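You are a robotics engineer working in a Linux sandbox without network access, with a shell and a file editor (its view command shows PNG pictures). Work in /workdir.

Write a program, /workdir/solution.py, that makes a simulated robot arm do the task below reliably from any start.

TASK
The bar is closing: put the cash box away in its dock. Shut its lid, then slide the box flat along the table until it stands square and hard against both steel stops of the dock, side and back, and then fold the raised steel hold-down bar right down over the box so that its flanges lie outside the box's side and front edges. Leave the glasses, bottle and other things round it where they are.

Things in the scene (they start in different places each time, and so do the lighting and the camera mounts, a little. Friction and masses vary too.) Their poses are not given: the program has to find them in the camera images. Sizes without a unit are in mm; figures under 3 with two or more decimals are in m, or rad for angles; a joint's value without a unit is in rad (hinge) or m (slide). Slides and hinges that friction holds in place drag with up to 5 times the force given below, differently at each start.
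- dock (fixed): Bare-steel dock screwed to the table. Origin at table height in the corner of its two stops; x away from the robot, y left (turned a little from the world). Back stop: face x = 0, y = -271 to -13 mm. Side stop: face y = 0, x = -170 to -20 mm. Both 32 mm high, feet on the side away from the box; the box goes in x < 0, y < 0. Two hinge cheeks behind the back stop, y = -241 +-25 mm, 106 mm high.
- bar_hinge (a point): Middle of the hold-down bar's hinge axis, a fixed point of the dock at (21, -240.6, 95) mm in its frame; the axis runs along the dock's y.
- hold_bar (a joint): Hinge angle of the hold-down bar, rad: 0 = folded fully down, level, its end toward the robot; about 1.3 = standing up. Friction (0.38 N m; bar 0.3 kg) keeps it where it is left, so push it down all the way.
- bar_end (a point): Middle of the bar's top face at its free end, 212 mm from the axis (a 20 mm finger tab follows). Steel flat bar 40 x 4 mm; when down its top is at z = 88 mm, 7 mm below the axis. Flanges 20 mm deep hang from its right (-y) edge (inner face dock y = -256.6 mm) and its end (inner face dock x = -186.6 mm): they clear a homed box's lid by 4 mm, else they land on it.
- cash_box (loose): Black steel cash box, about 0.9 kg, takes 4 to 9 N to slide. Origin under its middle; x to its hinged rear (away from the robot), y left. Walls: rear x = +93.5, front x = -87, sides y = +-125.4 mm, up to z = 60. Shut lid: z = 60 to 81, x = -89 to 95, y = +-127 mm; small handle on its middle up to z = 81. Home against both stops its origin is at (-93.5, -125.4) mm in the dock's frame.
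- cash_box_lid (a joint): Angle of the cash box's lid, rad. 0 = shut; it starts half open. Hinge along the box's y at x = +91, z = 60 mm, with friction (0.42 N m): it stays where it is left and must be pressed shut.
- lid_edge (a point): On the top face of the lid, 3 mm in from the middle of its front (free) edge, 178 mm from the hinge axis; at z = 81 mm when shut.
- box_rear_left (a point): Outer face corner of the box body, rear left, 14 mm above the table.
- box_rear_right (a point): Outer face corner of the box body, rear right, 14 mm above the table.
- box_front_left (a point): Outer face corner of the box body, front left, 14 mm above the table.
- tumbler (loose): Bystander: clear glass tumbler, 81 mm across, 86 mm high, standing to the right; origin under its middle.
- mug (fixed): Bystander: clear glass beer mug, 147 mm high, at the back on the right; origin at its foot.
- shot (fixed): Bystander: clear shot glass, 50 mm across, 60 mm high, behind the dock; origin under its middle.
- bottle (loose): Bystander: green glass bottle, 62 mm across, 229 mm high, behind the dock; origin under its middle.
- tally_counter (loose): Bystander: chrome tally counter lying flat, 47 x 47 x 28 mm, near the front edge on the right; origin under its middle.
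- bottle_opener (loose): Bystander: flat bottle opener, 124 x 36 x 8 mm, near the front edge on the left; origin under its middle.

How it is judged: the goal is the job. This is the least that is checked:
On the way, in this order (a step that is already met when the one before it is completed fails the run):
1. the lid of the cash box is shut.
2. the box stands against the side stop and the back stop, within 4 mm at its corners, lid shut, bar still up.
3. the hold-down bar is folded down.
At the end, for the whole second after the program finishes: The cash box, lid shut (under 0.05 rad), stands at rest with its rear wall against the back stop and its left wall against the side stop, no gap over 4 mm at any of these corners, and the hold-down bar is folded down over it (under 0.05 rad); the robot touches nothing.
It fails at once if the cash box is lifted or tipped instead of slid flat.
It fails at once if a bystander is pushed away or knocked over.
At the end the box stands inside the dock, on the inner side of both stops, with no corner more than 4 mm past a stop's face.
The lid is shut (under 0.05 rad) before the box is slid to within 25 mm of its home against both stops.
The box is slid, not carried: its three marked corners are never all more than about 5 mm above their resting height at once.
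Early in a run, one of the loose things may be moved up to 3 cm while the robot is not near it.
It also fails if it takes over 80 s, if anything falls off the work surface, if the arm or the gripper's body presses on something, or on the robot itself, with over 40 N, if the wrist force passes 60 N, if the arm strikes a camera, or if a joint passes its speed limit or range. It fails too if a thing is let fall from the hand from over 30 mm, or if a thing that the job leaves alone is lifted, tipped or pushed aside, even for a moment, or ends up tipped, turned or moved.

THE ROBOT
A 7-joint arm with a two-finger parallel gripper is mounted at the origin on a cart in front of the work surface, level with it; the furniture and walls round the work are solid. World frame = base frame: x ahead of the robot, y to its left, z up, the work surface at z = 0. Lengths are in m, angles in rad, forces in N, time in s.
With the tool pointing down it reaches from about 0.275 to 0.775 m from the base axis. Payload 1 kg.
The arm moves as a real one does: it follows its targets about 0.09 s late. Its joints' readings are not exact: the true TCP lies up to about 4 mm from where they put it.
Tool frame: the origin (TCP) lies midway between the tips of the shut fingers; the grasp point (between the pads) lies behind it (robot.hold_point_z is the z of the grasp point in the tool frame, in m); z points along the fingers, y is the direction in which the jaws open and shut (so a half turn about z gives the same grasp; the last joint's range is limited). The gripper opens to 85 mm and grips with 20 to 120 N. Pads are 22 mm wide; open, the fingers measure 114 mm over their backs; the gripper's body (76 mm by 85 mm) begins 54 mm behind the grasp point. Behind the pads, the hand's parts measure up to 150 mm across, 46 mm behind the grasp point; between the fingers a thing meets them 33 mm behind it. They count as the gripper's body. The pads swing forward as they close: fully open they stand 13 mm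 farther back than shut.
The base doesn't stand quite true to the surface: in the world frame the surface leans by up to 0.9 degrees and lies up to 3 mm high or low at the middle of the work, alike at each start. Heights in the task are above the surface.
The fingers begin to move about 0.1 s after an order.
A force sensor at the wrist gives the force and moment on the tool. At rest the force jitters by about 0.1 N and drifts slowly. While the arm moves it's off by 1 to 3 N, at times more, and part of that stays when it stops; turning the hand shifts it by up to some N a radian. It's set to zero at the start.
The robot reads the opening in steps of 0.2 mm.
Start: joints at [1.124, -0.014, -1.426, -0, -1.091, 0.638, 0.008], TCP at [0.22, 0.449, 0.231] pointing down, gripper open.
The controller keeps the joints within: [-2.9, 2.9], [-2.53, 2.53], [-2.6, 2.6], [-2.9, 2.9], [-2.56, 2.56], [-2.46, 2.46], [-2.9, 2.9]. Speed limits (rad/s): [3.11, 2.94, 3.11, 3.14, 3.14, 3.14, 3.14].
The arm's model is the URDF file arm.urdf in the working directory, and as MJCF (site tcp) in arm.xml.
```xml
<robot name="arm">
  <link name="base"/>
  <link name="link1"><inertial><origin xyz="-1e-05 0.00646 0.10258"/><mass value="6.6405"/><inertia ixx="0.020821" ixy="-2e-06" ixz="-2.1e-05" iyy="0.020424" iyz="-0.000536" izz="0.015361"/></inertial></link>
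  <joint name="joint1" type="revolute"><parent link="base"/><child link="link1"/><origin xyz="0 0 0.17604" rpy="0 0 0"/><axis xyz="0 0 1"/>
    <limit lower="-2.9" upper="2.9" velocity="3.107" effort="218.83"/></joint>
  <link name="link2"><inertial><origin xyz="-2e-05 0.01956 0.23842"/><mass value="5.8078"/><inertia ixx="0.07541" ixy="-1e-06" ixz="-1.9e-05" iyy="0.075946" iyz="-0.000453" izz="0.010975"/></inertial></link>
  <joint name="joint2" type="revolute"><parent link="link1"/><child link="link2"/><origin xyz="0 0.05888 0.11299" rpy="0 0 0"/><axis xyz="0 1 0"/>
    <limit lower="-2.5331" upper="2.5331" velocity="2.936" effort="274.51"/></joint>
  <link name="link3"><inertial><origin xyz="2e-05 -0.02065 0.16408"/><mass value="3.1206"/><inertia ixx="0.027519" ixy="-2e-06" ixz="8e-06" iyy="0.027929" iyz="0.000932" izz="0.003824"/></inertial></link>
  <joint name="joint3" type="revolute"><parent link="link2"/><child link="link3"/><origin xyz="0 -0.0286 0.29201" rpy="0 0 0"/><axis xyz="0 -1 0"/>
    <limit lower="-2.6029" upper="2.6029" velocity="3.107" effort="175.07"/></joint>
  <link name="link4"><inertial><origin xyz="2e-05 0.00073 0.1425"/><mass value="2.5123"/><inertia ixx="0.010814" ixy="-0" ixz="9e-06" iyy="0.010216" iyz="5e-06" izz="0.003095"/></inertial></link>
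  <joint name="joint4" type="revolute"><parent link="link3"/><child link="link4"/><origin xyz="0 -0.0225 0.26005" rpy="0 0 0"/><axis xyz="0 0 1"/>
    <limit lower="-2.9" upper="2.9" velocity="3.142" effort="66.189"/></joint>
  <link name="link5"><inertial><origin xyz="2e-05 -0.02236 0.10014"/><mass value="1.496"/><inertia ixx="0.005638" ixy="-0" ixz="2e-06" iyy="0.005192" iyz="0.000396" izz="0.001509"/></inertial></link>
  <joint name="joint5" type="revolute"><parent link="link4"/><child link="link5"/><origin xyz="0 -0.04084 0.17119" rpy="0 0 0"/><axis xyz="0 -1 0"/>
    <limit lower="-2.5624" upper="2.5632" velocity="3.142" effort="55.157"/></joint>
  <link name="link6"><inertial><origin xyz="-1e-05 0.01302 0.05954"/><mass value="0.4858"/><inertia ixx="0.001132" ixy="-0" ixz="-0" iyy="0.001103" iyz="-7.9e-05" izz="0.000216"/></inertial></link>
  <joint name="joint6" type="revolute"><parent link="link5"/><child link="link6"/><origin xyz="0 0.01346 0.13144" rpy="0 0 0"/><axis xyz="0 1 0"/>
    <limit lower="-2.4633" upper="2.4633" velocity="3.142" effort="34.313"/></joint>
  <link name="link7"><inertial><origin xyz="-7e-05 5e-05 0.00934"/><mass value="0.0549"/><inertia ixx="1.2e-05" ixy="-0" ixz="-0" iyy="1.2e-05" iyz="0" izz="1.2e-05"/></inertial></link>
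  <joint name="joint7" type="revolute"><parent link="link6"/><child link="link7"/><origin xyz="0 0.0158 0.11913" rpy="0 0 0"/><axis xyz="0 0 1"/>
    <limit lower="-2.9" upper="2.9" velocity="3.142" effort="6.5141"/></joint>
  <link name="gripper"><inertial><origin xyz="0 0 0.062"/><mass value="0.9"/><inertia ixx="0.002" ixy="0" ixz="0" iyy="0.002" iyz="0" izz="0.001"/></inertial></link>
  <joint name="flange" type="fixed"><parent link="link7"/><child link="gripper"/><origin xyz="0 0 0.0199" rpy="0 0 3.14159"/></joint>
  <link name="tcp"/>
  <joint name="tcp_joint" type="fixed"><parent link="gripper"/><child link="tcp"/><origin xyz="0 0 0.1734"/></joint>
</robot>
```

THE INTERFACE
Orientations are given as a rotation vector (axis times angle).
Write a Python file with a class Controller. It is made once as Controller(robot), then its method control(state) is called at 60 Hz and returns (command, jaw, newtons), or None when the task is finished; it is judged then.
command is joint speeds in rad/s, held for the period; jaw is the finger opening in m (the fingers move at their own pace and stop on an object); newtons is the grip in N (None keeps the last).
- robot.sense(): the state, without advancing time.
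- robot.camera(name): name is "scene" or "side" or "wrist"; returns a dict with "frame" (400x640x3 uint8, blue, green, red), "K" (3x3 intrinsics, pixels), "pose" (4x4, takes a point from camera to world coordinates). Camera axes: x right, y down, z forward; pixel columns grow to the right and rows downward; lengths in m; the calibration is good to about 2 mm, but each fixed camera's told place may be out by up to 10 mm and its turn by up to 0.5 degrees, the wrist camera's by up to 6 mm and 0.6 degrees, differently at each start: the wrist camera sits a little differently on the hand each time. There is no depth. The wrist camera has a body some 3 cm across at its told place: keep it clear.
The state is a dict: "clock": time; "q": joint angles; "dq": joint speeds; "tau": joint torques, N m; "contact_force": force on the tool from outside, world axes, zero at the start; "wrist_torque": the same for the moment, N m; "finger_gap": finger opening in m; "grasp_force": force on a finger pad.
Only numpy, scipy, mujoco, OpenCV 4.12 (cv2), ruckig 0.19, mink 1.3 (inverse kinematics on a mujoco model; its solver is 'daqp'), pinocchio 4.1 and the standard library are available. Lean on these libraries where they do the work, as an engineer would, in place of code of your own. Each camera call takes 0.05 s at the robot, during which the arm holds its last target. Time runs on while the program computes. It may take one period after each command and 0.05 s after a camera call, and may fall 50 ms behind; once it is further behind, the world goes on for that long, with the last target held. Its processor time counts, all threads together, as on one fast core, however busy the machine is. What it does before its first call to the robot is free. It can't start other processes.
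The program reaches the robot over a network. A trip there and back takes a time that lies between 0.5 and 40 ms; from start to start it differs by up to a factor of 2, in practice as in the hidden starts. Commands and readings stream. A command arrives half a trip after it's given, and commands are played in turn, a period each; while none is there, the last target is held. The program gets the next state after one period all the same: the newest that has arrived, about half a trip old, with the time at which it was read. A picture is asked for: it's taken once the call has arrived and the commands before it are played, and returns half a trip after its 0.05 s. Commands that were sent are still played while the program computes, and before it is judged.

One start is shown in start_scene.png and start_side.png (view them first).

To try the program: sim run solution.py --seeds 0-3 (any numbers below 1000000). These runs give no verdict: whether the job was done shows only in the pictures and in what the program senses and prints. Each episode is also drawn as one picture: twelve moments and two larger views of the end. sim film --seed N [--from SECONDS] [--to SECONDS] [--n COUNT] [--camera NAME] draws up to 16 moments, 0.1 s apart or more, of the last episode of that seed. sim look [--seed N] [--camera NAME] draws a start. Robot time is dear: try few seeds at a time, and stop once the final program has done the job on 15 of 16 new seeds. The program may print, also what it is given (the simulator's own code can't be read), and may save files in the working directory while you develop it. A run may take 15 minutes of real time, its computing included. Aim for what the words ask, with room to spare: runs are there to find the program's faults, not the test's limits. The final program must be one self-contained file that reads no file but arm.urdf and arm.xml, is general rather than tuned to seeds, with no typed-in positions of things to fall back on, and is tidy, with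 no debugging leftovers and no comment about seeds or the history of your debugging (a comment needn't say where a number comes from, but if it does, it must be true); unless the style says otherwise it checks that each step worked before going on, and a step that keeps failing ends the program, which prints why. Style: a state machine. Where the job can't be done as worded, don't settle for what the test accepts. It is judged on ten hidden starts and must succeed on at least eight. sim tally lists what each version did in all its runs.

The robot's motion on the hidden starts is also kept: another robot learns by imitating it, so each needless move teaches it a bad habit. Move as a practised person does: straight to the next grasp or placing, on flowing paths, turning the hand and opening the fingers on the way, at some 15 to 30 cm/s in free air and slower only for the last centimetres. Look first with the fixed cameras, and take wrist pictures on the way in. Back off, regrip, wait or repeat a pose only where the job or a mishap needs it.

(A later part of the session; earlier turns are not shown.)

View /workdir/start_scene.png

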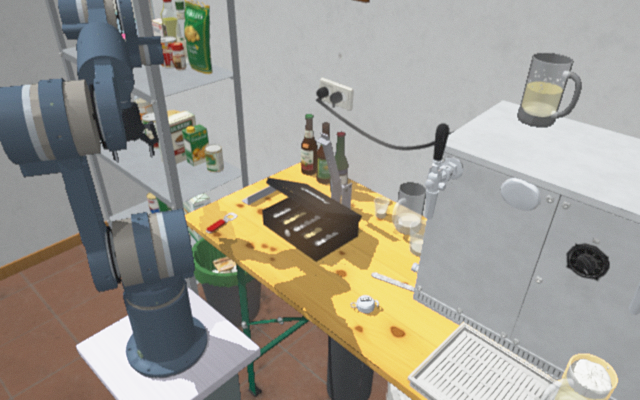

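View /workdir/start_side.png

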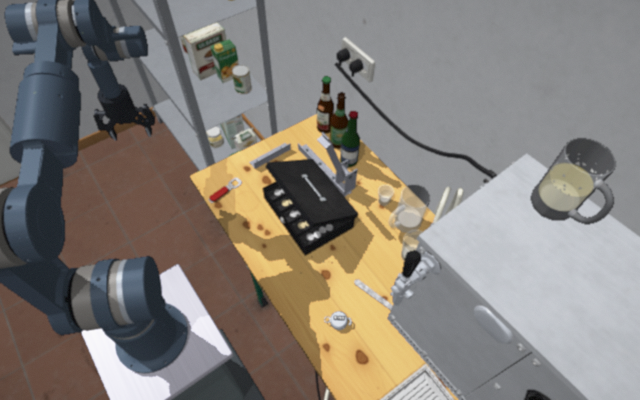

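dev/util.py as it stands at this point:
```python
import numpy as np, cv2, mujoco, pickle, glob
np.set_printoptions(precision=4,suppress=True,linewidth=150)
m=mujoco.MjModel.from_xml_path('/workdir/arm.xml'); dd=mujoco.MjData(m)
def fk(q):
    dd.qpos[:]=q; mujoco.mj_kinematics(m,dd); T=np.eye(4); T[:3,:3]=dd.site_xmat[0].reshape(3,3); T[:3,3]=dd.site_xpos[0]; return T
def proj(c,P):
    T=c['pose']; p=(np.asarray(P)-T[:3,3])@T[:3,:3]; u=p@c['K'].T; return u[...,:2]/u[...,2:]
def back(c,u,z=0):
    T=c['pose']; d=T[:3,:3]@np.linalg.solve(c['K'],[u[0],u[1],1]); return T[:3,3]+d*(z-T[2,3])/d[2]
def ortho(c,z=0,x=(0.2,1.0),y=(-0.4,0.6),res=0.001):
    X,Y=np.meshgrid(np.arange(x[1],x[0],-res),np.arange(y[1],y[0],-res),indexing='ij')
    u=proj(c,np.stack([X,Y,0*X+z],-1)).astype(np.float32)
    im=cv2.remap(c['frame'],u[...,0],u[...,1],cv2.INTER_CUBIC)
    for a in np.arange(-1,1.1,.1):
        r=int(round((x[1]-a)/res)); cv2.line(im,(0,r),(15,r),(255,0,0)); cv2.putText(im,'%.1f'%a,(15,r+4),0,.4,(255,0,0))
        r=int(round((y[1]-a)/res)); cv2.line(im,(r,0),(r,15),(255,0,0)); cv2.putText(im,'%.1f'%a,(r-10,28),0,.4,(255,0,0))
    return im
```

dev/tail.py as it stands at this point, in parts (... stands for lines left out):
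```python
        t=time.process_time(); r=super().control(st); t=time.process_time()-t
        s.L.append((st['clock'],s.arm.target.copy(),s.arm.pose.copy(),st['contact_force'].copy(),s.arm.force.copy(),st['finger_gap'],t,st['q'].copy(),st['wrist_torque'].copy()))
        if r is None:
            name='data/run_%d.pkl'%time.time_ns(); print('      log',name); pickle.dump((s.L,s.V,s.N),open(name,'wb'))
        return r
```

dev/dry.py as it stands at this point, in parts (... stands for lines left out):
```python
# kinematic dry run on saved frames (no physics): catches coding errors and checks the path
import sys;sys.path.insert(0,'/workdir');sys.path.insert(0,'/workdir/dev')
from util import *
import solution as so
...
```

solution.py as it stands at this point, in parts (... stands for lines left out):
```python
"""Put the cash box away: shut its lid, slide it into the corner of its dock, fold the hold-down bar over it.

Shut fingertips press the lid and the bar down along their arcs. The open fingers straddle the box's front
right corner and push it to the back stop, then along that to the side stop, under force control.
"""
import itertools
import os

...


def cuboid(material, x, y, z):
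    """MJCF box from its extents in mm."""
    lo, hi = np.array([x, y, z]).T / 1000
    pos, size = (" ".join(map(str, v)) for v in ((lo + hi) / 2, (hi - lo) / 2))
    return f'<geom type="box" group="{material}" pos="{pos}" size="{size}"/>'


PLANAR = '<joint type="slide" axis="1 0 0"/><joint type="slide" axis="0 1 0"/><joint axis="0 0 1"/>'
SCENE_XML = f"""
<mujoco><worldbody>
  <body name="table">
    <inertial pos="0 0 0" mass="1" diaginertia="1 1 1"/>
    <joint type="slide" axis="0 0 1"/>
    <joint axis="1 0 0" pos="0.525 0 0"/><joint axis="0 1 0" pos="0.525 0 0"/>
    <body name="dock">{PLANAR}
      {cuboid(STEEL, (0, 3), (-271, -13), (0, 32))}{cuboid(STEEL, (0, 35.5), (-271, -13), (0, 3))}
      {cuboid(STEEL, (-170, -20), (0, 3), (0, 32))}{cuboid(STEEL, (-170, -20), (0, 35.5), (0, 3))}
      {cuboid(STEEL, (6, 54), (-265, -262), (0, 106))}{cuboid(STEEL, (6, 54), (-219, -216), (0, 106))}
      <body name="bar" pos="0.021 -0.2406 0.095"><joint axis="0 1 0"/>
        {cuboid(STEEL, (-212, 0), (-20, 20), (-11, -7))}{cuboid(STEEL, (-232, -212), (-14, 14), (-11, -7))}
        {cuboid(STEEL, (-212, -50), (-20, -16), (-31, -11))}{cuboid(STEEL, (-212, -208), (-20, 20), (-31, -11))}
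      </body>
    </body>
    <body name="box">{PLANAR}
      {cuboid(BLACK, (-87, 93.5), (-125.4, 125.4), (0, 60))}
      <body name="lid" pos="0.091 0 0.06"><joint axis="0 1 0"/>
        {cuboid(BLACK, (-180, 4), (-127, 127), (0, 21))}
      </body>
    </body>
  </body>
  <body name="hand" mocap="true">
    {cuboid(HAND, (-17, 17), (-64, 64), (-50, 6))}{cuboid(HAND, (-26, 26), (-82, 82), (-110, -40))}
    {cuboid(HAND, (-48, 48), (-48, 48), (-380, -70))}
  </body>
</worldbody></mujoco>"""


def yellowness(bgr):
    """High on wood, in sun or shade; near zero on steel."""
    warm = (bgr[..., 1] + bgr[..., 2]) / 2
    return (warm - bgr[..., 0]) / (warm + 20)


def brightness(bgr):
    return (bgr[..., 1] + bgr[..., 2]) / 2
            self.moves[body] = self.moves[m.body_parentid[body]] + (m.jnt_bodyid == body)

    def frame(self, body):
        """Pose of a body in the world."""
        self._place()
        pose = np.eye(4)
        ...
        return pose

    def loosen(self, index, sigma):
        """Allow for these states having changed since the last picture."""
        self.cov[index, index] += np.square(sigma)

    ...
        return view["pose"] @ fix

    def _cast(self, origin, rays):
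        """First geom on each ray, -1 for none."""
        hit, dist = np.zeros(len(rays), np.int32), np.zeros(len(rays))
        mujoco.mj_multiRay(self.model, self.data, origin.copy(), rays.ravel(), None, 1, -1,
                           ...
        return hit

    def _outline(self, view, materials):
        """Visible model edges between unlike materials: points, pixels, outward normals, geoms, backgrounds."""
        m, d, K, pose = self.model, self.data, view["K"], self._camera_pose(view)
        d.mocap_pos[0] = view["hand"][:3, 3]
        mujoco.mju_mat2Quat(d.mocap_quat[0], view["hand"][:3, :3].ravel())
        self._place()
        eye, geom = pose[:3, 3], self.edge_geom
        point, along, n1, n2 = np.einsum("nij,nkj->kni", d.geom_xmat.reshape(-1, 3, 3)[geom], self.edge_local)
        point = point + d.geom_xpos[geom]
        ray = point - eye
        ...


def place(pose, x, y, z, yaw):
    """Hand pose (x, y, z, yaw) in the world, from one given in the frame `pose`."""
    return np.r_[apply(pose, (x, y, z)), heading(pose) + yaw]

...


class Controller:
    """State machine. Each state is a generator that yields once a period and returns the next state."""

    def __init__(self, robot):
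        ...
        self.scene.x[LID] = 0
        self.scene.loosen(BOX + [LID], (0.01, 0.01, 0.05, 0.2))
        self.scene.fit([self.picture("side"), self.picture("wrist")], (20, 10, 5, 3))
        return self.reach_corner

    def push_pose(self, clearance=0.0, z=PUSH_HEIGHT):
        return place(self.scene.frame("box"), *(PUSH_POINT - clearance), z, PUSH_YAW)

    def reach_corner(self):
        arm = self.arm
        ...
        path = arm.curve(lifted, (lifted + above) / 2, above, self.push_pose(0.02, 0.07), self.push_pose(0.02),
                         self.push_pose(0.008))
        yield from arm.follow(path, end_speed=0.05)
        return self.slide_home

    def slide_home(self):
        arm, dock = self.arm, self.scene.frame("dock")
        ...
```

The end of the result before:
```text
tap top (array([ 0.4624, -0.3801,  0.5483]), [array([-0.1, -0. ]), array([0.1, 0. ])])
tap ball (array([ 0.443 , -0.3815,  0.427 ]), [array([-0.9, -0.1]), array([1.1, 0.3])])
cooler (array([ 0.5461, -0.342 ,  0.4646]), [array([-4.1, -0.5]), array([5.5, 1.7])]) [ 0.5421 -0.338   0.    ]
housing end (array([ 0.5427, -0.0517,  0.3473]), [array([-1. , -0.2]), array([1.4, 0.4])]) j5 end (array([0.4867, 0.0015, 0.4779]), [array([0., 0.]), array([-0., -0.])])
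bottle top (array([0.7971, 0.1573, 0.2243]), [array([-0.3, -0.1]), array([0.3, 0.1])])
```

```bash
cd /workdir; cat > solution.py <<'E'
"""Put the cash box away: shut its lid, slide it into the corner of its dock, fold the hold-down bar over it.

The shut fingertips press the lid and the bar down along their arcs. The open fingers straddle the box's front
right corner and push it to the back stop, then along that to the side stop, under force control.
Units are m, rad, N and s unless noted.
"""
import itertools
from collections import Counter

import cv2
import mink
import mujoco
import numpy as np
from scipy.interpolate import BSpline

# ------------------------------------------------------------------------------------------------ seeing
WOOD, BLACK, STEEL, HAND = range(4)                   # materials, kept as geom groups
CAMERAS = ("scene", "side", "wrist")
DOCK, BAR, BOX, LID = [3, 4, 5], 6, [7, 8, 9], 10     # places in the state vector; 0 to 2 are the table's
JOINTS = 11                                           # six states for each camera's error follow these
MIN_SUPPORT = {BLACK: 0.6, STEEL: 0.4}                # share of an outline that must lie on picture edges


def cuboid(material, x, y, z):
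    """MJCF box from its extents in mm."""
    lo, hi = np.array([x, y, z]).T / 1000
    pos, size = (" ".join(map(str, v)) for v in ((lo + hi) / 2, (hi - lo) / 2))
    return f'<geom type="box" group="{material}" pos="{pos}" size="{size}"/>'


PLANAR = '<joint type="slide" axis="1 0 0"/><joint type="slide" axis="0 1 0"/><joint axis="0 0 1"/>'
SCENE_XML = f"""
<mujoco><worldbody>
  <body name="table">
    <inertial pos="0 0 0" mass="1" diaginertia="1 1 1"/>
    <joint type="slide" axis="0 0 1"/>
    <joint axis="1 0 0" pos="0.525 0 0"/>
    <joint axis="0 1 0" pos="0.525 0 0"/>
    <body name="dock">{PLANAR}
      {cuboid(STEEL, (0, 3), (-271, -13), (0, 32))}
      {cuboid(STEEL, (0, 35.5), (-271, -13), (0, 3))}
      {cuboid(STEEL, (-170, -20), (0, 3), (0, 32))}
      {cuboid(STEEL, (-170, -20), (0, 35.5), (0, 3))}
      {cuboid(STEEL, (6, 54), (-265, -262), (0, 106))}
      {cuboid(STEEL, (6, 54), (-219, -216), (0, 106))}
      <body name="bar" pos="0.021 -0.2406 0.095"><joint axis="0 1 0"/>
        {cuboid(STEEL, (-212, 0), (-20, 20), (-11, -7))}
        {cuboid(STEEL, (-232, -212), (-14, 14), (-11, -7))}
        {cuboid(STEEL, (-212, -50), (-20, -16), (-31, -11))}
        {cuboid(STEEL, (-212, -208), (-20, 20), (-31, -11))}
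      </body>
    </body>
    <body name="box">{PLANAR}
      {cuboid(BLACK, (-87, 93.5), (-125.4, 125.4), (0, 60))}
      <body name="lid" pos="0.091 0 0.06"><joint axis="0 1 0"/>
        {cuboid(BLACK, (-180, 4), (-127, 127), (0, 21))}
      </body>
    </body>
  </body>
  <body name="hand" mocap="true">
    {cuboid(HAND, (-17, 17), (-64, 64), (-50, 6))}
    {cuboid(HAND, (-26, 26), (-82, 82), (-110, -40))}
    {cuboid(HAND, (-48, 48), (-48, 48), (-380, -70))}
  </body>
</worldbody></mujoco>"""


def brightness(bgr):
    return (bgr[..., 1] + bgr[..., 2]) / 2


def yellowness(bgr):
    """High on wood, lit or shaded; near zero on steel."""
    return (brightness(bgr) - bgr[..., 0]) / (brightness(bgr) + 20)


def project(K, pose, points):
    rays = (points - pose[:3, 3]) @ pose[:3, :3] @ K.T
    return rays[..., :2] / rays[..., 2:]


def sample(image, pixels):
    values = cv2.remap(image, pixels.astype(np.float32), None, cv2.INTER_LINEAR, borderMode=cv2.BORDER_REPLICATE)
    return values.astype(np.float32)


def camera_states(name):
    return JOINTS + 6 * CAMERAS.index(name) + np.arange(6)


class Scene:
    """Estimate of the table, dock, bar, box and lid, and of the errors in the cameras' told poses.

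    An iterated Kalman filter fits the outline of a cuboid model to the edges in the pictures.
    A view is a camera's picture with its "name" and the pose of the "hand", which hides things.
    """

    def __init__(self):
        self.model = m = mujoco.MjModel.from_xml_string(SCENE_XML)
        self.data = mujoco.MjData(m)
        self.moves = np.zeros((m.nbody, JOINTS))        # moves[b, j]: joint j carries body b
        for body in range(1, m.nbody):
            self.moves[body] = self.moves[m.body_parentid[body]] + (m.jnt_bodyid == body)
        geoms, edges = [], []
        for geom in np.flatnonzero(m.geom_group != HAND):
            for axis, s1, s2 in itertools.product(range(3), (-1, 1), (-1, 1)):
                along, n1, n2 = np.roll(np.eye(3), -axis, 0) * [[1], [s1], [s2]]
                count = int(2 * m.geom_size[geom, axis] / 0.009)
                for t in np.linspace(-1, 1, 2 * count + 1)[1::2]:
                    geoms.append(geom)
                    edges.append(((t * along + n1 + n2) * m.geom_size[geom], along, n1, n2))
        self.edge_geom, self.edge_local = np.array(geoms), np.array(edges)
        self.forget()

    def forget(self):
        table, thing = [0.003, 0.009, 0.009], [0.05, 0.05, 0.3, 0.3]
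        fixed, wrist = [0.008] * 3 + [0.007] * 3, [0.003] * 3 + [0.005] * 3
        self.cov = np.diag(np.square(table + 2 * thing + 2 * fixed + wrist))
        self.x = np.zeros(len(self.cov))

    def loosen(self, states, sigma):
        """Allow for these states having changed since the last picture."""
        self.cov[states, states] += np.square(sigma)

    def assume(self, states, value, sigma):
        """Replace what is known of these states."""
        self.x[states] = value
        self.cov[states, :] = self.cov[:, states] = 0
        self.loosen(states, sigma)

    def frame(self, body):
        """Pose of a body in the world."""
        self._place()
        pose = np.eye(4)
        pose[:3, :3], pose[:3, 3] = self.data.body(body).xmat.reshape(3, 3), self.data.body(body).xpos
        return pose

    def locate(self, scene, side):
        """Find everything afresh in the fixed cameras. Returns whether that worked."""
        def dark(colour, _):
            return np.clip((150 - brightness(colour)) / 60, 0, 1)

        def grey(colour, pixels):
            hidden = sample(box_mask, pixels)
            return np.clip((0.35 - yellowness(colour)) / 0.2, 0, 1) * (1 - hidden) + 0.4 * hidden

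        self.forget()
        views, unknown = (scene, side), self.cov.copy()
        self.x[BOX[:2]] = self.x[DOCK[:2]] = self.model.jnt_pos[1, :2]
        self._search(side, BOX + [LID], [(0, 0.6)], dark)
        self._search(side, BOX + [LID], itertools.product(np.linspace(-0.3, 0.3, 7), (0.1, 0.4, 0.7)), dark)
        if not self.fit(views, (14, 12, 8, 5), (BLACK,)):
            return False
        box_mask = np.zeros(side["frame"].shape[:2], np.uint8)
        cv2.fillConvexPoly(box_mask, cv2.convexHull(np.int32(self._outline(side, (BLACK,))[1])), 1)
        self.x[DOCK[:2]] = self.x[BOX[:2]]
        self._search(side, DOCK, [(0,)], grey)
        self._search(side, DOCK, np.linspace([-0.3], [0.3], 13), grey)
        self.scan_bar(views, np.arange(0.9, 1.65, 0.04))
        self.cov, self.x[:3], self.x[JOINTS:] = unknown, 0, 0
        return self.fit(views, (8, 6, 4, 3, 3), needed=(BLACK, STEEL))

    def scan_bar(self, views, angles):
        """Set the bar to the angle at which its outline matches best."""
        scores = np.zeros(len(angles))
        for (i, angle), view in itertools.product(enumerate(angles), views):
            self.x[BAR] = angle
            _, pixel, normal, geom, behind = self._outline(view, (STEEL,))
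            on_bar = self.model.geom_bodyid[geom] == self.model.body("bar").id
            if on_bar.any():
                scores[i] += self._edge_profiles(view, pixel, normal, geom, behind, 1)[1][on_bar].mean()
        self.assume(BAR, angles[scores.argmax()], 0.3)

    def fit(self, views, reaches, materials=(BLACK, STEEL), needed=(BLACK,)):
        """Fit to the views, seeking edges within each of `reaches` pixels in turn.

        Returns whether the outlines of the `needed` materials were found; if not, the fit is discarded.
        """
        prior, prior_info = self.x.copy(), np.linalg.inv(self.cov)
        for reach in reaches:
            used = materials if reach <= 40 else (BLACK,)       # from afar, steel edges are easily confused
            parts = [self._measure(view, reach, used) for view in views]
            offset, jacobian, geom = (np.concatenate(part) for part in zip(*parts))
            found = np.isfinite(offset)
            r, J, move = offset[found], jacobian[found], np.zeros(len(prior))
            for scale in (reach / 2, reach / 4, reach / 6):
                weight = 0.25 / (1 + ((r - J @ move) / max(scale, 0.7)) ** 2)
                info = prior_info + J.T @ (J * weight[:, None])
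                move = np.linalg.solve(info, J.T @ (weight * r) + prior_info @ (prior - self.x))
            self.x += move
        close, group = np.abs(offset - jacobian @ move) < 1.5, self.model.geom_group[geom]
        self.support = {k: close[group == k].sum() / max((group == k).sum(), 20) for k in materials}
        if any(self.support[k] < MIN_SUPPORT[k] for k in needed):
            self.x = prior
            return False
        self.cov = np.linalg.inv(info)
        return True

    def _place(self):
        self.data.qpos[:] = self.x[:JOINTS]
        mujoco.mj_kinematics(self.model, self.data)

    def _camera_pose(self, view):
        error, fix = self.x[camera_states(view["name"])], np.eye(4)
        fix[:3, 3], fix[:3, :3] = error[:3], cv2.Rodrigues(error[3:])[0]
        return view["pose"] @ fix

    def _cast(self, origin, rays):
        """First geom on each ray, -1 for none."""
        hit, distance = np.zeros(len(rays), np.int32), np.zeros(len(rays))
        mujoco.mj_multiRay(self.model, self.data, origin.copy(), rays.ravel(), None, 1, -1,
                           hit, distance, None, len(rays), 10.0)
        return hit

    def _outline(self, view, materials):
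        """Visible model edges between unlike materials: points, pixels, outward normals, geoms, backgrounds."""
        m, d, K, pose = self.model, self.data, view["K"], self._camera_pose(view)
        d.mocap_pos[0] = view["hand"][:3, 3]
        mujoco.mju_mat2Quat(d.mocap_quat[0], view["hand"][:3, :3].ravel())
        self._place()
        eye, geom = pose[:3, 3], self.edge_geom
        point, along, n1, n2 = np.einsum("nij,nkj->kni", d.geom_xmat.reshape(-1, 3, 3)[geom], self.edge_local)
        point = point + d.geom_xpos[geom]
        ray, pixel = point - eye, project(K, pose, point)
        keep = ((ray * n1).sum(1) * (ray * n2).sum(1) < 0) & (ray @ pose[:3, 2] > 0.03)
        keep &= np.isin(m.geom_group[geom], materials)
        keep &= (pixel > 4).all(1) & (pixel < np.array(view["frame"].shape[1::-1]) - 5).all(1)
        point, ray, pixel, geom, along, out = (a[keep] for a in (point, ray, pixel, geom, along, n1 + n2))
        side = np.cross(ray, along)
        side *= (np.sign((side * out).sum(1)) / np.linalg.norm(side, axis=1))[:, None]
        normal = (side @ pose[:3, :3])[:, :2]
        normal /= np.linalg.norm(normal, axis=1, keepdims=True)
        one_pixel = side * (ray @ pose[:3, 2])[:, None] / K[0, 0]
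        inner, near, far = (self._cast(eye, ray + k * one_pixel) for k in (-0.05, 0.5, 2.5))
        group = np.append(m.geom_group, WOOD)
        keep = (inner == geom) & (group[near] == group[far]) & (group[far] != group[geom]) & (group[far] != HAND)
        return point[keep], pixel[keep], normal[keep], geom[keep], group[far][keep]

    def _edge_profiles(self, view, pixel, normal, geom, behind, reach):
        """At each pixel along the normals: the step across, and how much it looks like the expected edge."""
        offsets = np.arange(-reach - 3, reach + 4)
        colour = sample(view["frame"], pixel[:, None] + offsets[:, None] * normal[:, None])
        steel_on_wood = ((self.model.geom_group[geom] == STEEL) & (behind == WOOD))[:, None]
        sign = np.where(behind == BLACK, -1, 1)[:, None]
        light, yellow = brightness(colour), yellowness(colour)
        value = np.where(steel_on_wood, yellow, sign * light)
        by_light = sign * np.log((light[:, 5:-1] + 20) / (light[:, 1:-5] + 20))
        by_colour = 3 * (yellow[:, 5:-1] - yellow[:, 1:-5]) * (yellow[:, 1:-5] < 0.25)
        return value[:, 3:-1] - value[:, 1:-3], np.clip(np.where(steel_on_wood, by_colour, by_light), 0, 1)

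    def _measure(self, view, reach, materials):
        """Pixels from the model's outline to the picture's edges (NaN if none), their Jacobian, their geoms."""
        point, pixel, normal, geom, behind = self._outline(view, materials)
        jacobian = np.zeros((len(point), len(self.x)))
        if not len(point):
            return np.zeros(0), jacobian, geom
        step, likeness = self._edge_profiles(view, pixel, normal, geom, behind, reach)
        before, middle, after = step[:, :-2], step[:, 1:-1], step[:, 2:]
        offsets = np.arange(-reach, reach + 1)
        peak = (middle >= before) & (middle > after) & (middle > 0) & (likeness > 0.25)
        score = peak * likeness * np.exp(-0.5 * (offsets / reach) ** 2)
        best = np.arange(len(point)), score.argmax(1)
        bend = np.minimum(before[best] - 2 * middle[best] + after[best], -1e-6)
        offset = np.where(score[best] > 0, offsets[best[1]] + 0.5 * (before[best] - after[best]) / bend, np.nan)

        m, d, K, pose = self.model, self.data, view["K"], self._camera_pose(view)
        local = (point - pose[:3, 3]) @ pose[:3, :3]
        slope = np.c_[normal, -(normal * local[:, :2]).sum(1) / local[:, 2]] * K[0, 0] / local[:, 2:]
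        world = slope @ pose[:3, :3].T
        hinge = (m.jnt_type == mujoco.mjtJoint.mjJNT_HINGE)[:, None]
        linear = np.where(hinge, np.cross(d.xanchor, d.xaxis), d.xaxis)
        jacobian[:, :JOINTS] = world @ linear.T + np.cross(point, world) @ (d.xaxis * hinge).T
        jacobian[:, :JOINTS] *= self.moves[m.geom_bodyid[geom]]
        jacobian[:, camera_states(view["name"])] = -np.c_[slope, np.cross(local, slope)]
        return offset, jacobian, geom

    def _search(self, view, states, angles, feature):
        """Coarse template search for a thing all round the arm's reach, in the picture laid flat on the table.

        `states` are its x, y and angles. The template shows it in perspective at its present estimate.
        """
        m, d, K, pose = self.model, self.data, view["K"], self._camera_pose(view)
        cell, half, eye = 0.005, 72, pose[:3, 3]
        grid = np.stack(np.meshgrid(np.arange(0, 1.1, cell), np.arange(-0.9, 0.9, cell)), -1)
        pixels = project(K, pose, np.dstack([grid, np.zeros(grid.shape[:2])]))
        flat = feature(sample(view["frame"], pixels), pixels).astype(np.float32)
        flat = cv2.copyMakeBorder(flat, half, half, half, half, cv2.BORDER_REPLICATE)
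        reachable = (np.linalg.norm(grid, axis=2) < 0.87) & (grid[..., 0] > 0.275)
        geoms = np.flatnonzero(self.moves[m.geom_bodyid, states[0]] * (m.geom_bodyid != m.body("bar").id))
        corners, matches = np.array(list(itertools.product((-1, 1), repeat=3))), []
        for angle in angles:
            self.x[states[2:]] = angle
            self._place()
            shape = np.zeros((2 * half + 1, 2 * half + 1), np.uint8)
            for g in geoms:
                ray = (corners * m.geom_size[g]) @ d.geom_xmat[g].reshape(3, 3).T + d.geom_xpos[g] - eye
                shadow = (eye - ray * eye[2] / ray[:, 2:])[:, :2] - self.x[states[:2]]
                cv2.fillConvexPoly(shape, cv2.convexHull(np.int32((shadow / cell + half) * 16)), 1, shift=4)
            rim = cv2.dilate(shape, np.ones((7, 7), np.uint8)) - shape
            template = np.float32(shape / shape.sum() - rim / rim.sum())
            score = np.where(reachable, cv2.matchTemplate(flat, template, cv2.TM_CCORR), -np.inf)
            matches.append((score.max(), *grid.reshape(-1, 2)[score.argmax()], *angle))
        self.x[states] = max(matches)[1:]


# ------------------------------------------------------------------------------------------------ moving
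DT = 1 / 60
FREE_SPEED, ACCELERATION = 0.27, 0.7
TRAVEL = np.array([1, 1, 1, 0.12])      # for speed, a turn of the hand counts as travel at this radius


def apply(pose, point):
    return pose[:3, :3] @ point + pose[:3, 3]


def heading(pose):
    return np.arctan2(pose[1, 0], pose[0, 0])


def place(pose, x, y, z, yaw):
    """Hand pose (x, y, z, yaw) in the world, from one given in the frame `pose`."""
    return np.r_[apply(pose, (x, y, z)), heading(pose) + yaw]


class Arm:
    """Steers the downward-pointing hand by its target (x, y, z, yaw), and reads its pose and force.

    The methods that take time are generators that yield once a period.
    """

    def __init__(self):
        model = mujoco.MjModel.from_xml_path("arm.xml")
        self.commanded, self.measured = mink.Configuration(model), mink.Configuration(model)
        self.tool = mink.FrameTask("tcp", "site", position_cost=1.0, orientation_cost=0.5)
        self.posture = mink.PostureTask(model, cost=1e-3)
        self.limits = [mink.ConfigurationLimit(model),
                       mink.VelocityLimit(model, {model.joint(j).name: 2.2 for j in range(model.njnt)})]
        self.target, self.velocity, self.trail = None, np.zeros(4), []
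        self.quick_force, self.slow_force, self.bias = np.zeros((3, 3))

    def read(self, state):
        self.measured.update(state["q"])
        self.pose = self.measured.get_transform_frame_to_world("tcp", "site").as_matrix()
        self.quick_force += 0.5 * (state["contact_force"] - self.quick_force)
        self.slow_force += 0.08 * (state["contact_force"] - self.slow_force)
        if self.target is None:
            self.commanded.update(state["q"])
            self.posture.set_target(state["q"])
            self.target = np.r_[self.pose[:3, 3], heading(self.pose)]

    @property
    def force(self):
        return self.quick_force - self.bias

    def tare(self):
        self.bias = self.slow_force.copy()

    def command(self):
        """Joint speeds that reach the target in one period."""
        turn = mink.SO3.from_rpy_radians(np.pi, 0, self.target[3])
        self.tool.set_target(mink.SE3.from_rotation_and_translation(turn, self.target[:3]))
        speeds = mink.solve_ik(self.commanded, [self.tool, self.posture], DT, "daqp", 1e-4, limits=self.limits)
        self.commanded.integrate_inplace(speeds, DT)
        return speeds

    def step(self, velocity):
        self.velocity = velocity
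        self.target = self.target + velocity * DT
        self.trail.append(self.target)

    def wait(self, seconds):
        self.velocity = np.zeros(4)
        for _ in range(round(seconds / DT)):
            yield

    def curve(self, *points):
        """Smooth path that carries on from the present motion to the last point, drawn toward the others."""
        lead = [self.target + 0.1 * self.velocity] if self.velocity.any() else []
        points = np.array([self.target, *lead, *points])
        degree = min(3, len(points) - 1)
        knots = np.r_[[0] * degree, np.linspace(0, 1, len(points) - degree + 1), [1] * degree]
        return BSpline(knots, points, degree)(np.linspace(0, 1, 40 * len(points)))

    def follow(self, path, cap=FREE_SPEED, end_speed=0.0, until=None, give=0.0):
        """Travel a path under a speed cap (one, or one for each point). Returns True if `until()` cut it short.

        With `give` (m/s per N) the path drifts with the level part of the force on the hand.
        """
        def at(distance):
            return np.stack([np.interp(distance, length, column) for column in path.T], -1)

        length = np.r_[0, np.cumsum(np.linalg.norm(np.diff(path * TRAVEL, axis=0), axis=1))]
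        s, h = np.linspace(0, length[-1], int(length[-1] / 0.001) + 3), 0.004
        bend = np.linalg.norm((at(s + h) - 2 * at(s) + at(s - h)) * TRAVEL, axis=1) / h ** 2
        bend[(s < h) | (s > s[-1] - h)] = 0
        limit = np.interp(s, length, np.broadcast_to(cap, len(path)))
        limit = np.minimum(limit, np.sqrt(ACCELERATION / (bend + 1e-6)))
        limit[-1] = min(limit[-1], end_speed)
        braking = np.minimum.accumulate((limit ** 2 + 2 * ACCELERATION * s)[::-1])[::-1] - 2 * ACCELERATION * s
        limit = np.sqrt(np.maximum(braking, 0))

        speed, done, drift = np.linalg.norm(self.velocity * TRAVEL), 0.0, np.zeros(4)
        while done < s[-1] - end_speed * DT:
            if until is not None and until():
                return True
            speed = max(min(speed + ACCELERATION * DT, np.interp(done + speed * DT / 2, s, limit)), 0.008)
            done += speed * DT
            drift[:2] += give * DT * (self.force[:2] - np.clip(self.force[:2], -0.7, 0.7))
            self.step((at(done) + drift - self.target) / DT)
            yield
        if end_speed == 0:
            self.velocity = np.zeros(4)
        return False

    def retrace(self, mark):
        """Go back the way the hand came, to where it was when its trail was `mark` long."""
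        yield from self.wait(0.1)
        yield from self.follow(np.array([self.target, *self.trail[max(mark - 1, 0):][::-1]]), 0.15)
        yield from self.wait(0.2)


# ------------------------------------------------------------------------------------------------ the job
OPEN, SHUT, GRIP_FORCE, PAD_HALF_WIDTH = 0.085, 0.0, 60.0, 0.011
LID_HINGE, LID_THICKNESS, LID_TOP, LID_LENGTH = (0.091, 0.060), 0.021, 0.081, 0.180     # in the box's frame
LID_CORNER = np.array([-0.089, -0.127])                                                 # front right
REAR_LEFT, REAR_RIGHT, FRONT_LEFT = (0.0935, 0.1254, 0), (0.0935, -0.1254, 0), (-0.087, 0.1254, 0)
HOME = np.array([-0.0935, -0.1254])                                                     # in the dock's frame
BAR_HINGE, BAR_Y, BAR_DROP, BAR_TOP, BAR_LENGTH = (0.021, 0.095), -0.2406, 0.007, 0.088, 0.232
PUSH_YAW, PUSH_HEIGHT = np.radians(50), 0.040
# The TCP in the box's frame when the leading edges of the open pads touch its front and its right side.
PUSH_POINT = (LID_CORNER + OPEN / 2 * np.array([np.sin(PUSH_YAW), np.cos(PUSH_YAW)])
              - PAD_HALF_WIDTH * np.array([np.cos(PUSH_YAW), np.sin(PUSH_YAW)]))
SWING_SPEED, PUSH_SPEED, CREEP_SPEED = 0.14, 0.08, 0.015
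ADMITTANCE = 0.002          # m/s per N
GAP_LIMIT, TRIES = 0.0035, 3


def swing(hinge, radius, rise, angle):
    """(x, z) of a point `radius` along and `rise` above a flap that is opened by `angle` about `hinge`."""
    return np.array([hinge[0] - radius * np.cos(angle) + rise * np.sin(angle),
                     hinge[1] + radius * np.sin(angle) + rise * np.cos(angle)])


def steps_down(angle):
    """Angles from `angle` to a little past shut, close enough together to draw an arc."""
    return np.linspace(angle, -0.1, 3 + int(max(angle, 0) / 0.15))


class Controller:
    """State machine. Each state is a generator that yields once a period and returns the next state."""

    def __init__(self, robot):
        cv2.setNumThreads(1)
        self.robot, self.arm, self.scene = robot, Arm(), Scene()
        self.jaw, self.failures = OPEN, Counter()
        self.height_error = 0.0         # felt height of the shut lid less its seen height
        self.machine = self.run()

    def control(self, state):
        self.clock = state["clock"]
        self.arm.read(state)
        try:
            next(self.machine)
        except StopIteration:
            return None
        return self.arm.command(), self.jaw, GRIP_FORCE

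    def run(self):
        self.wrist_to_hand = np.linalg.inv(self.robot.camera("wrist")["pose"]) @ self.arm.pose
        state = self.survey
        while state is not None:
            self.report(state.__name__)
            state = yield from state()

    # ---- states

    def survey(self):
        """Find the box and the dock with the fixed cameras."""
        if not self.scene.locate(*self.pictures("scene", "side")):
            yield from self.arm.wait(0.3)
            return self.retry("the fixed cameras do not show the box and the dock", self.survey)
        return self.reach_lid

    def reach_lid(self):
        """Fly in above the lid's front left corner, where the wrist camera sees the box and both stops."""
        arm, box, mark = self.arm, self.scene.frame("box"), len(self.arm.trail)
        x, z = swing(LID_HINGE, LID_LENGTH, LID_THICKNESS, self.scene.x[LID])
        lookout = place(box, x - 0.02, 0.135, max(z + 0.05, 0.21), PUSH_YAW)
        halfway = np.r_[(arm.target[:2] + lookout[:2]) / 2, lookout[2:]]
        self.jaw = SHUT
        if (yield from arm.follow(arm.curve(halfway, lookout), end_speed=0.12, until=self.bumped)):
            yield from arm.retrace(mark)
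            return self.retry("the hand met something on its way to the lid", self.survey)
        self.scene.loosen(BOX + [LID], (0.02, 0.02, 0.05, 0.01))
        if not self.scene.fit(self.pictures("wrist"), (100, 60, 40, 20, 10, 4, 3)):
            yield from arm.wait(0.3)
            return self.retry("the wrist camera does not show the box where expected", self.survey)
        return self.shut_lid

    def shut_lid(self):
        arm, scene, box, mark = self.arm, self.scene, self.scene.frame("box"), len(self.arm.trail)
        y, opening = self.lid_press_y(), scene.x[LID]
        arc = []
        for angle in steps_down(opening):
            x, z = swing(LID_HINGE, 0.152 + 0.01 * angle, LID_THICKNESS, angle)
            arc.append(place(box, x + 0.013, y, z, PUSH_YAW))      # the tips touch the slope with their near edge
        above = np.r_[arc[0][:2] - (0.005, 0), arm.target[2] - 0.005, arc[0][3]]
        path = arm.curve(above, arc[0] + (0.005, 0, 0.02, 0), *arc)
        floor = apply(box, (-0.048, y, LID_TOP))[2]
        height = yield from self.press_down(path, arc[0][2] + 0.03, floor)

        scene.loosen(BOX, (0.01, 0.01, 0.05))
        scene.assume(LID, 0, 0.002)
        if not (abs(height) < 0.010 and scene.fit(self.pictures("scene", "wrist"), (20, 10, 5, 3))):
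            yield from arm.retrace(mark)
            return self.retry("the lid did not shut", self.survey)
        self.height_error = height
        return self.reach_corner

    def reach_corner(self):
        """Open the fingers and bring them down on either side of the box's front right corner."""
        arm, mark = self.arm, len(self.arm.trail)
        lifted, above = arm.target + (0, 0, 0.03, 0), self.push_pose(0.022, LID_TOP + 0.02)
        path = arm.curve(lifted, (lifted + above) / 2, above, self.push_pose(0.022, 0.07),
                         self.push_pose(0.02), self.push_pose(0.008))
        self.jaw = OPEN
        if (yield from arm.follow(path, end_speed=0.05, until=lambda: len(arm.trail) > mark + 25 and self.bumped())):
            yield from arm.retrace(mark + 20)
            self.find_box()
            return self.retry("the fingers did not clear the box's corner", self.reach_corner)
        return self.slide_home

    def slide_home(self):
        """Push the box to the back stop, squaring it on the way, and along that to the side stop."""
        arm, scene, dock = self.arm, self.scene, self.scene.frame("dock")
        arm.tare()
        home = place(dock, *(HOME + PUSH_POINT), PUSH_HEIGHT + self.height_error, PUSH_YAW)
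        way = (home - self.push_pose())[:3] @ dock[:3, :2]
        if way.max() > 0.02:
            short_x = min(0.007, way[0] / 2)
            short_y = min(np.clip(way[1] - way[0], 0.008, 0.035), way[1] / 2)
            near_home = home - np.r_[dock[:3, :2] @ (short_x, short_y), 0]
            path = arm.curve(self.push_pose(), 0.8 * self.push_pose() + 0.2 * near_home, near_home)
            yield from arm.follow(path, PUSH_SPEED, 0.05, until=lambda: np.linalg.norm(arm.force) > 22)
        at_side = yield from self.lean(dock, home, (7, 25), axis=1, timeout=5)
        at_back = yield from self.lean(dock, home, (20, 6), axis=0, timeout=3)

        yaw = arm.target[3] - PUSH_YAW
        turn = np.array([[np.cos(yaw), -np.sin(yaw)], [np.sin(yaw), np.cos(yaw)]])
        scene.assume(BOX, np.r_[arm.pose[:2, 3] - turn @ PUSH_POINT, yaw], (0.02, 0.02, 0.1))
        seen = scene.fit(self.pictures("scene", "side"), (12, 6, 4, 3))
        if not (at_side and at_back and seen and self.worst_gap() < GAP_LIMIT):
            yield from arm.follow(arm.curve(arm.target - np.r_[dock[:3, :2] @ (0.02, 0.02), 0]))
            self.find_box()
            yield from arm.follow(arm.curve(self.push_pose(0.01)))
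            yield from arm.wait(0.3)
            return self.retry("the box is not against both stops", self.slide_home)
        return self.reach_bar

    def reach_bar(self):
        """Leave the box and rise in front of the bar to above its tip, shutting and turning the fingers."""
        arm, dock = self.arm, self.scene.frame("dock")
        tip_x, tip_z = swing(BAR_HINGE, BAR_LENGTH, -BAR_DROP, self.scene.x[BAR])
        clear, front = arm.target - np.r_[dock[:3, :2] @ (0.016, 0.016), 0], HOME[0] + PUSH_POINT[0] - 0.035
        path = arm.curve(clear, clear + (0, 0, 0.03, 0), place(dock, front, BAR_Y, 0.14, PUSH_YAW),
                         place(dock, front, BAR_Y, 0.24, PUSH_YAW),
                         place(dock, tip_x - 0.07, BAR_Y, tip_z + 0.03, 0.3), place(dock, tip_x, BAR_Y, tip_z + 0.03, 0))
        mark = len(arm.trail)

        def watch():
            if arm.target[2] > LID_TOP + 0.04:
                self.jaw = SHUT
                return self.bumped()
            return False

        if (yield from arm.follow(path, end_speed=0.15, until=watch)):
            yield from arm.retrace(max(mark + 30, len(arm.trail) - 20))
            return self.retry("the hand met something on its way to the bar", None)
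        return self.fold_bar

    def fold_bar(self):
        """Drop the fingertips behind the bar and sweep it down."""
        arm, dock, opening, mark = self.arm, self.scene.frame("dock"), self.scene.x[BAR], len(self.arm.trail)

        def on_bar(radius, rise, angle):
            x, z = swing(BAR_HINGE, radius, rise - BAR_DROP, angle)
            return place(dock, x + PAD_HALF_WIDTH, BAR_Y, z + self.height_error, 0)

        arc = [on_bar(0.195, 0, angle) for angle in steps_down(opening)]
        path = arm.curve(on_bar(BAR_LENGTH + 0.03, 0.03, opening), on_bar(0.2, 0.035, opening), *arc)
        floor = on_bar(0.195, 0, 0)[2]
        height = yield from self.press_down(path, arc[0][2] + 0.03, floor)
        if not abs(height) < 0.006:
            yield from arm.retrace(mark)
            self.find_bar()
            return self.retry("the bar did not go right down", self.fold_bar)
        return self.let_go

    def let_go(self):
        """Lift off the bar and check the result."""
        arm, scene = self.arm, self.scene
        yield from arm.follow(arm.curve(arm.target + (0, 0, 0.05, 0)))
        yield from arm.wait(0.1)
        scene.assume(BAR, 0, 0.2)
        scene.loosen(BOX, (0.005, 0.005, 0.02))
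        seen = scene.fit(self.pictures("scene", "side"), (8, 5, 3, 3), needed=(BLACK, STEEL))
        if not seen or scene.x[BAR] > 0.05:
            self.find_bar()
            return self.retry("the bar is not seen to be down", self.fold_bar)
        if self.worst_gap() > GAP_LIMIT:
            return self.retry("the bar is down, but the box has left its stops", None)
        self.report(f"done: bar at {scene.x[BAR]:.3f} rad, box within {self.worst_gap() * 1000:.1f} mm of its stops")
        return None

    # ---- skills shared by the states

    def press_down(self, path, slow_below, floor):
        """Follow a path that swings a flap down, until the flap is felt to stop.

        Returns how far above `floor` the fingertips came to rest; infinity if nothing stopped them.
        """
        arm, drag = self.arm, 0.0
        arm.tare()

        def stopped():
            nonlocal drag
            if arm.pose[2, 3] > floor + 0.015:
                drag += 0.1 * (arm.force[2] - drag)
                return np.linalg.norm(arm.force) > 30
            return arm.force[2] > max(1.1 * drag + 5, 14)

        z = path[:, 2]
        cap = np.select([z < floor + 0.007, z < slow_below], [CREEP_SPEED, SWING_SPEED], FREE_SPEED)
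        solid = yield from arm.follow(path, cap, until=stopped, give=1.5 * ADMITTANCE)
        yield from arm.wait(0.05)
        return arm.pose[2, 3] - floor if solid else np.inf

    def lean(self, dock, home, forces, axis, timeout):
        """Move along the dock's x and y so as to push with `forces`. Returns whether `axis` met its stop."""
        arm, axes = self.arm, dock[:3, :2]
        for _ in range(round(timeout / DT)):
            push, way = -arm.force @ axes, (home[:3] - arm.target[:3]) @ axes
            if push[axis] > forces[axis] - 3 and way[axis] < 0.012:
                arm.velocity = np.zeros(4)
                return True
            if way.min() < -0.025:
                break
            speed = np.clip(ADMITTANCE * (forces - push), -0.015, np.clip(4 * (way - 0.004), CREEP_SPEED, 0.05))
            arm.step(np.r_[axes @ speed, np.clip(3 * (home[3] - arm.target[3]), -0.2, 0.2)])
            yield
        arm.velocity = np.zeros(4)
        return False

    def lid_press_y(self):
        """Where across the lid to press: near its middle, but with hand and camera clear of the raised bar."""
        to_box = np.linalg.inv(self.scene.frame("box")) @ self.scene.frame("dock")
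        bar = apply(to_box, (-0.12, BAR_Y, 0))[1]
        left, right = bar + 0.11, bar - 0.115
        return np.clip(left if left < -right + 0.01 else right, -0.105, 0.105)

    def push_pose(self, clearance=0.0, z=PUSH_HEIGHT):
        """Hand pose with each pad `clearance` from its side of the box."""
        return place(self.scene.frame("box"), *(PUSH_POINT - clearance), z + self.height_error, PUSH_YAW)

    def worst_gap(self):
        """Largest distance between a marked corner of the box and its stop."""
        to_dock = np.linalg.inv(self.scene.frame("dock")) @ self.scene.frame("box")
        pairs = (REAR_LEFT, 0), (REAR_RIGHT, 0), (REAR_LEFT, 1), (FRONT_LEFT, 1)
        return max(abs(apply(to_dock, corner)[axis]) for corner, axis in pairs)

    def bumped(self):
        return np.linalg.norm(self.arm.force) > 12

    def pictures(self, *names):
        views = [dict(self.robot.camera(name), name=name, hand=self.arm.pose) for name in names]
        for view in views:
            if view["name"] == "wrist":
                view["hand"] = view["pose"] @ self.wrist_to_hand
                self.scene.loosen(camera_states("wrist"), [0.0007] * 3 + [0.001] * 3)   # joint errors vary with pose
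        return views

    def find_box(self):
        self.scene.loosen(BOX, (0.02, 0.02, 0.1))
        self.scene.fit(self.pictures("scene", "side"), (16, 10, 5, 3))

    def find_bar(self):
        views = self.pictures("scene", "side")
        self.scene.scan_bar(views, np.arange(0, 1.65, 0.04))
        self.scene.fit(views, (6, 4, 3))

    def retry(self, why, state):
        """The state to go on with after a failure; None, which ends the program, once it keeps failing."""
        self.failures[why] += 1
        if state is None or self.failures[why] >= TRIES:
            self.report(f"giving up: {why}")
            return None
        self.report(f"{why}; trying again")
        return state

    def report(self, text):
        print(f"{self.clock:5.1f} s  {text}")
E
cat > dev/tail.py <<'E'


# ---- development trace
import pickle, time
_Base = Controller
class Controller(_Base):
    def __init__(s, robot):
        super().__init__(robot); s.L=[]; s.V=[]; s.N=[]
        fit=s.scene.fit
        def f(views,reaches,*a,**k):
            x0=s.scene.x.copy(); c0=s.scene.cov.copy(); t=time.process_time(); r=fit(views,reaches,*a,**k); t=time.process_time()-t
            S=s.scene; rel=np.linalg.inv(S.frame('dock'))@S.frame('box')
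            s.V.append(dict(views=views,x0=x0,c0=c0,x=S.x.copy(),t=s.clock,reaches=reaches))
            if not a: print('        fit',''.join(v['name'][:2] for v in views),r,'%dms'%(t*1e3),np.round(list(S.support.values()),2),'dock',np.round(S.x[3:7],3),'box',np.round(S.x[7:11],3),'gap',np.round(1e3*(HOME-rel[:2,3]),1),'%.3f'%heading(rel))
            return r
        s.scene.fit=f
    def report(s,t):
        s.N.append((s.clock,t))
        if ' ' in t: super().report(t)
    def press_down(s,*a):
        h=yield from super().press_down(*a); print('        %.1f press height %.1f mm'%(s.clock,h*1e3),np.round(s.arm.force,1)); return h
    def lean(s,dock,home,*a,**k):
        r=yield from super().lean(dock,home,*a,**k); print('        %.1f lean'%s.clock,r,np.round(1e3*(home[:3]-s.arm.pose[:3,3])@dock[:3,:2],1),np.round(s.arm.force,1)); return r
    def control(s,st):
        t=time.process_time(); r=super().control(st); t=time.process_time()-t
        s.L.append((st['clock'],s.arm.target.copy(),s.arm.pose.copy(),st['contact_force'].copy(),s.arm.force.copy(),st['finger_gap'],t,st['q'].copy(),st['wrist_torque'].copy()))
        if r is None:
            name='data/run_%d.pkl'%time.time_ns(); print('        log',name); pickle.dump((s.L,s.V,s.N),open(name,'wb'))
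        return r
E
cat > dev/clear.py <<'E'
# Kinematic clearance check over sampled layouts (perfect vision, faked contacts)
import sys;sys.path.insert(0,'/workdir');sys.path.insert(0,'/workdir/dev')
from util import *
import solution as so, io, contextlib
hand='''<body name="h2" mocap="true">
<geom name="palm" type="cylinder" size=".044 .06" pos="0 0 -.133"/><geom name="knuck" type="box" size=".02 .075 .03" pos="0 0 -.085"/>
<geom name="fing" type="box" size=".014 .03 .015" pos="0 0 -.04"/><geom name="tip" type="box" size=".011 .008 .012" pos="0 0 -.012"/>
<geom name="pa" type="box" size=".011 .007 .02" pos="0 .0495 -.033"/><geom name="pb" type="box" size=".011 .007 .02" pos="0 -.0495 -.033"/>
<geom name="cam" type="sphere" size=".02" pos=".075 .0233 -.142"/><geom name="wrist" type="cylinder" size=".036 .08" pos="0 0 -.27"/></body>
<body name="h3" mocap="true"><geom name="motor" type="cylinder" size=".036 .08" pos="0 -.045 .312" euler="90 0 0"/></body></worldbody>'''
M=mujoco.MjModel.from_xml_string(so.SCENE_XML.replace('</worldbody>',hand)); D=mujoco.MjData(M)
bar=np.flatnonzero(M.geom_bodyid==M.body('bar').id); lid=np.flatnonzero(M.geom_bodyid==M.body('lid').id)
rng=np.random.default_rng(0); worst={}
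q0=np.array([1.124,-0.014,-1.426,0,-1.091,0.638,0.008])
for it in range(int(sys.argv[1])):
    dy=rng.uniform(-.1,.1); R=np.array([[np.cos(dy),-np.sin(dy)],[np.sin(dy),np.cos(dy)]]); dock=np.array([rng.uniform(.68,.72),rng.uniform(.28,.37)])
    gap=np.array([rng.uniform(.03,.05),rng.uniform(.07,.165)])
    if it%2: a=rng.uniform(0,6.28); gap+=.03*np.array([np.cos(a),np.sin(a)]); gap[0]=max(gap[0],.015)
    x=np.r_[0,0,0,dock,dy,rng.choice([1.2,1.3,1.43]),dock+R@(so.HOME-gap),dy+rng.uniform(-.11,.11),rng.uniform(.44,.8)]
    class Rb:
        def camera(s,n): return dict(pose=np.eye(4))
    c=so.Controller(Rb()); S=c.scene; name=['']
    def loc(*a): S.x[:11]=x; return True
    S.locate=loc; S.fit=lambda *a,**k:True; c.worst_gap=lambda:0
    c.report=lambda t:name.__setitem__(0,t)
    q=q0.copy(); t=0; vmax=0
    while t<40:
        T=fk(q); F=np.zeros(3); n=name[0]
        if n=='shut_lid' and T[2,3]<.081 or n=='fold_bar' and T[2,3]<.088: F[2]=25
        if n=='slide_home':
            dk=S.frame('dock'); e=so.apply(np.linalg.inv(dk),T[:3,3])[:2]-so.HOME-so.PUSH_POINT; F=-dk[:3,:2]@(np.maximum(e,0)*5000)
        r=c.control(dict(clock=t,q=q.copy(),contact_force=F))
        if r is None: break
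        q+=r[0]/60; t+=1/60; vmax=max(vmax,np.abs(r[0]).max())
        if int(t*60)%3: continue
        D.qpos[:]=S.x[:11]; D.mocap_pos[1:]=T[:3,3]; mujoco.mju_mat2Quat(D.mocap_quat[1],T[:3,:3].ravel()); D.mocap_quat[2]=[np.cos(q[0]/2),0,0,np.sin(q[0]/2)]
        mujoco.mj_kinematics(M,D); pairs=[]
        if n in('reach_lid','shut_lid','reach_corner','slide_home','reach_bar'): pairs+=[(g,bar,'bar') for g in ('palm','knuck','fing','tip','cam','wrist','motor')]
        if n=='reach_lid': pairs+=[(g,lid,'lid') for g in ('tip','fing')]
        if n=='shut_lid':
            d=min(mujoco.mj_geomDistance(M,D,M.geom('tip').id,b,.1,None) for b in lid)
            if d<0.0005 and 'hit' not in name:
                name.append('hit'); p=so.apply(np.linalg.inv(S.frame('lid')),T[:3,3]-[.013,0,0]); k=('first lid contact from edge',); worst[k]=min(worst.get(k,(9,)),(round(p[0]+.18,4),it))
        if n=='fold_bar' and T[2,3]>.095+.205*np.sin(x[6]): pairs+=[(g,bar,'bar') for g in ('tip','fing')]
        if n=='reach_corner' and c.jaw>0 and len(c.arm.trail)>0 and .05<T[2,3]<.079: pairs+=[(g,lid,'lid') for g in ('pa','pb')]
        for g,B,bn in pairs:
            d=min(mujoco.mj_geomDistance(M,D,M.geom(g).id,b,.1,None) for b in B); k=(n,g,bn)
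            worst[k]=min(worst.get(k,(9,)),(round(d,4),it,tuple(np.round([*gap,x[6],x[10],x[9]-dy],3).tolist())))
    if not name[0].startswith('done'): print(it,name,t)
    worst[('vmax',)]=max(worst.get(('vmax',),(0,)),(vmax,t))
for k,v in worst.items():
    if v[0]<.05 or len(k)==1: print(k,v)
E
python dev/clear.py 120
```

```text
('reach_lid', 'knuck', 'bar') (0.0, 7, (0.041, 0.137, 1.2, 0.649, -0.09))
('reach_lid', 'fing', 'lid') (0.0, 70, (0.033, 0.082, 1.43, 0.5, 0.008))
('shut_lid', 'palm', 'bar') (0.0311, 77, (0.018, 0.146, 1.3, 0.679, -0.08))
('shut_lid', 'knuck', 'bar') (0.0, 0, (0.03, 0.147, 1.3, 0.703, 0.023))
('shut_lid', 'fing', 'bar') (0.0, 0, (0.03, 0.147, 1.3, 0.703, 0.023))
('shut_lid', 'tip', 'bar') (0.0, 37, (0.02, 0.14, 1.3, 0.696, -0.101))
('shut_lid', 'cam', 'bar') (0.0274, 6, (0.035, 0.153, 1.2, 0.494, -0.036))
('first lid contact from edge',) (np.float64(-0.0485), 35)
('reach_corner', 'palm', 'bar') (0.0392, 75, (0.017, 0.12, 1.2, 0.681, -0.085))
('reach_corner', 'knuck', 'bar') (0.0, 2, (0.038, 0.073, 1.2, 0.673, 0.038))
('reach_corner', 'cam', 'bar') (0.0196, 75, (0.017, 0.12, 1.2, 0.681, -0.085))
('reach_corner', 'wrist', 'bar') (0.0498, 75, (0.017, 0.12, 1.2, 0.681, -0.085))
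('reach_corner', 'pa', 'lid') (0.0, 3, (0.032, 0.111, 1.2, 0.58, 0.041))
('reach_corner', 'pb', 'lid') (0.0, 0, (0.03, 0.147, 1.3, 0.703, 0.023))
('slide_home', 'palm', 'bar') (0.0429, 83, (0.015, 0.112, 1.2, 0.605, 0.102))
('slide_home', 'knuck', 'bar') (0.0, 83, (0.015, 0.112, 1.2, 0.605, 0.102))
('slide_home', 'cam', 'bar') (0.0259, 83, (0.015, 0.112, 1.2, 0.605, 0.102))
('slide_home', 'wrist', 'bar') (0.0327, 2, (0.038, 0.073, 1.2, 0.673, 0.038))
('slide_home', 'motor', 'bar') (0.0452, 75, (0.017, 0.12, 1.2, 0.681, -0.085))
('reach_bar', 'palm', 'bar') (0.0443, 7, (0.041, 0.137, 1.2, 0.649, -0.09))
('reach_bar', 'knuck', 'bar') (0.0, 1, (0.059, 0.158, 1.43, 0.503, 0.051))
('reach_bar', 'fing', 'bar') (0.0, 1, (0.059, 0.158, 1.43, 0.503, 0.051))
('reach_bar', 'tip', 'bar') (0.0, 2, (0.038, 0.073, 1.2, 0.673, 0.038))
('reach_bar', 'cam', 'bar') (0.0218, 2, (0.038, 0.073, 1.2, 0.673, 0.038))
('reach_bar', 'wrist', 'bar') (0.0329, 7, (0.041, 0.137, 1.2, 0.649, -0.09))
('reach_bar', 'motor', 'bar') (0.0458, 34, (0.05, 0.15, 1.2, 0.791, 0.106))
('fold_bar', 'tip', 'bar') (0.0, 2, (0.038, 0.073, 1.2, 0.673, 0.038))
('fold_bar', 'fing', 'bar') (0.0, 2, (0.038, 0.073, 1.2, 0.673, 0.038))
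('vmax',) (np.float64(1.2135368733735692), 13.96666666666694)
```

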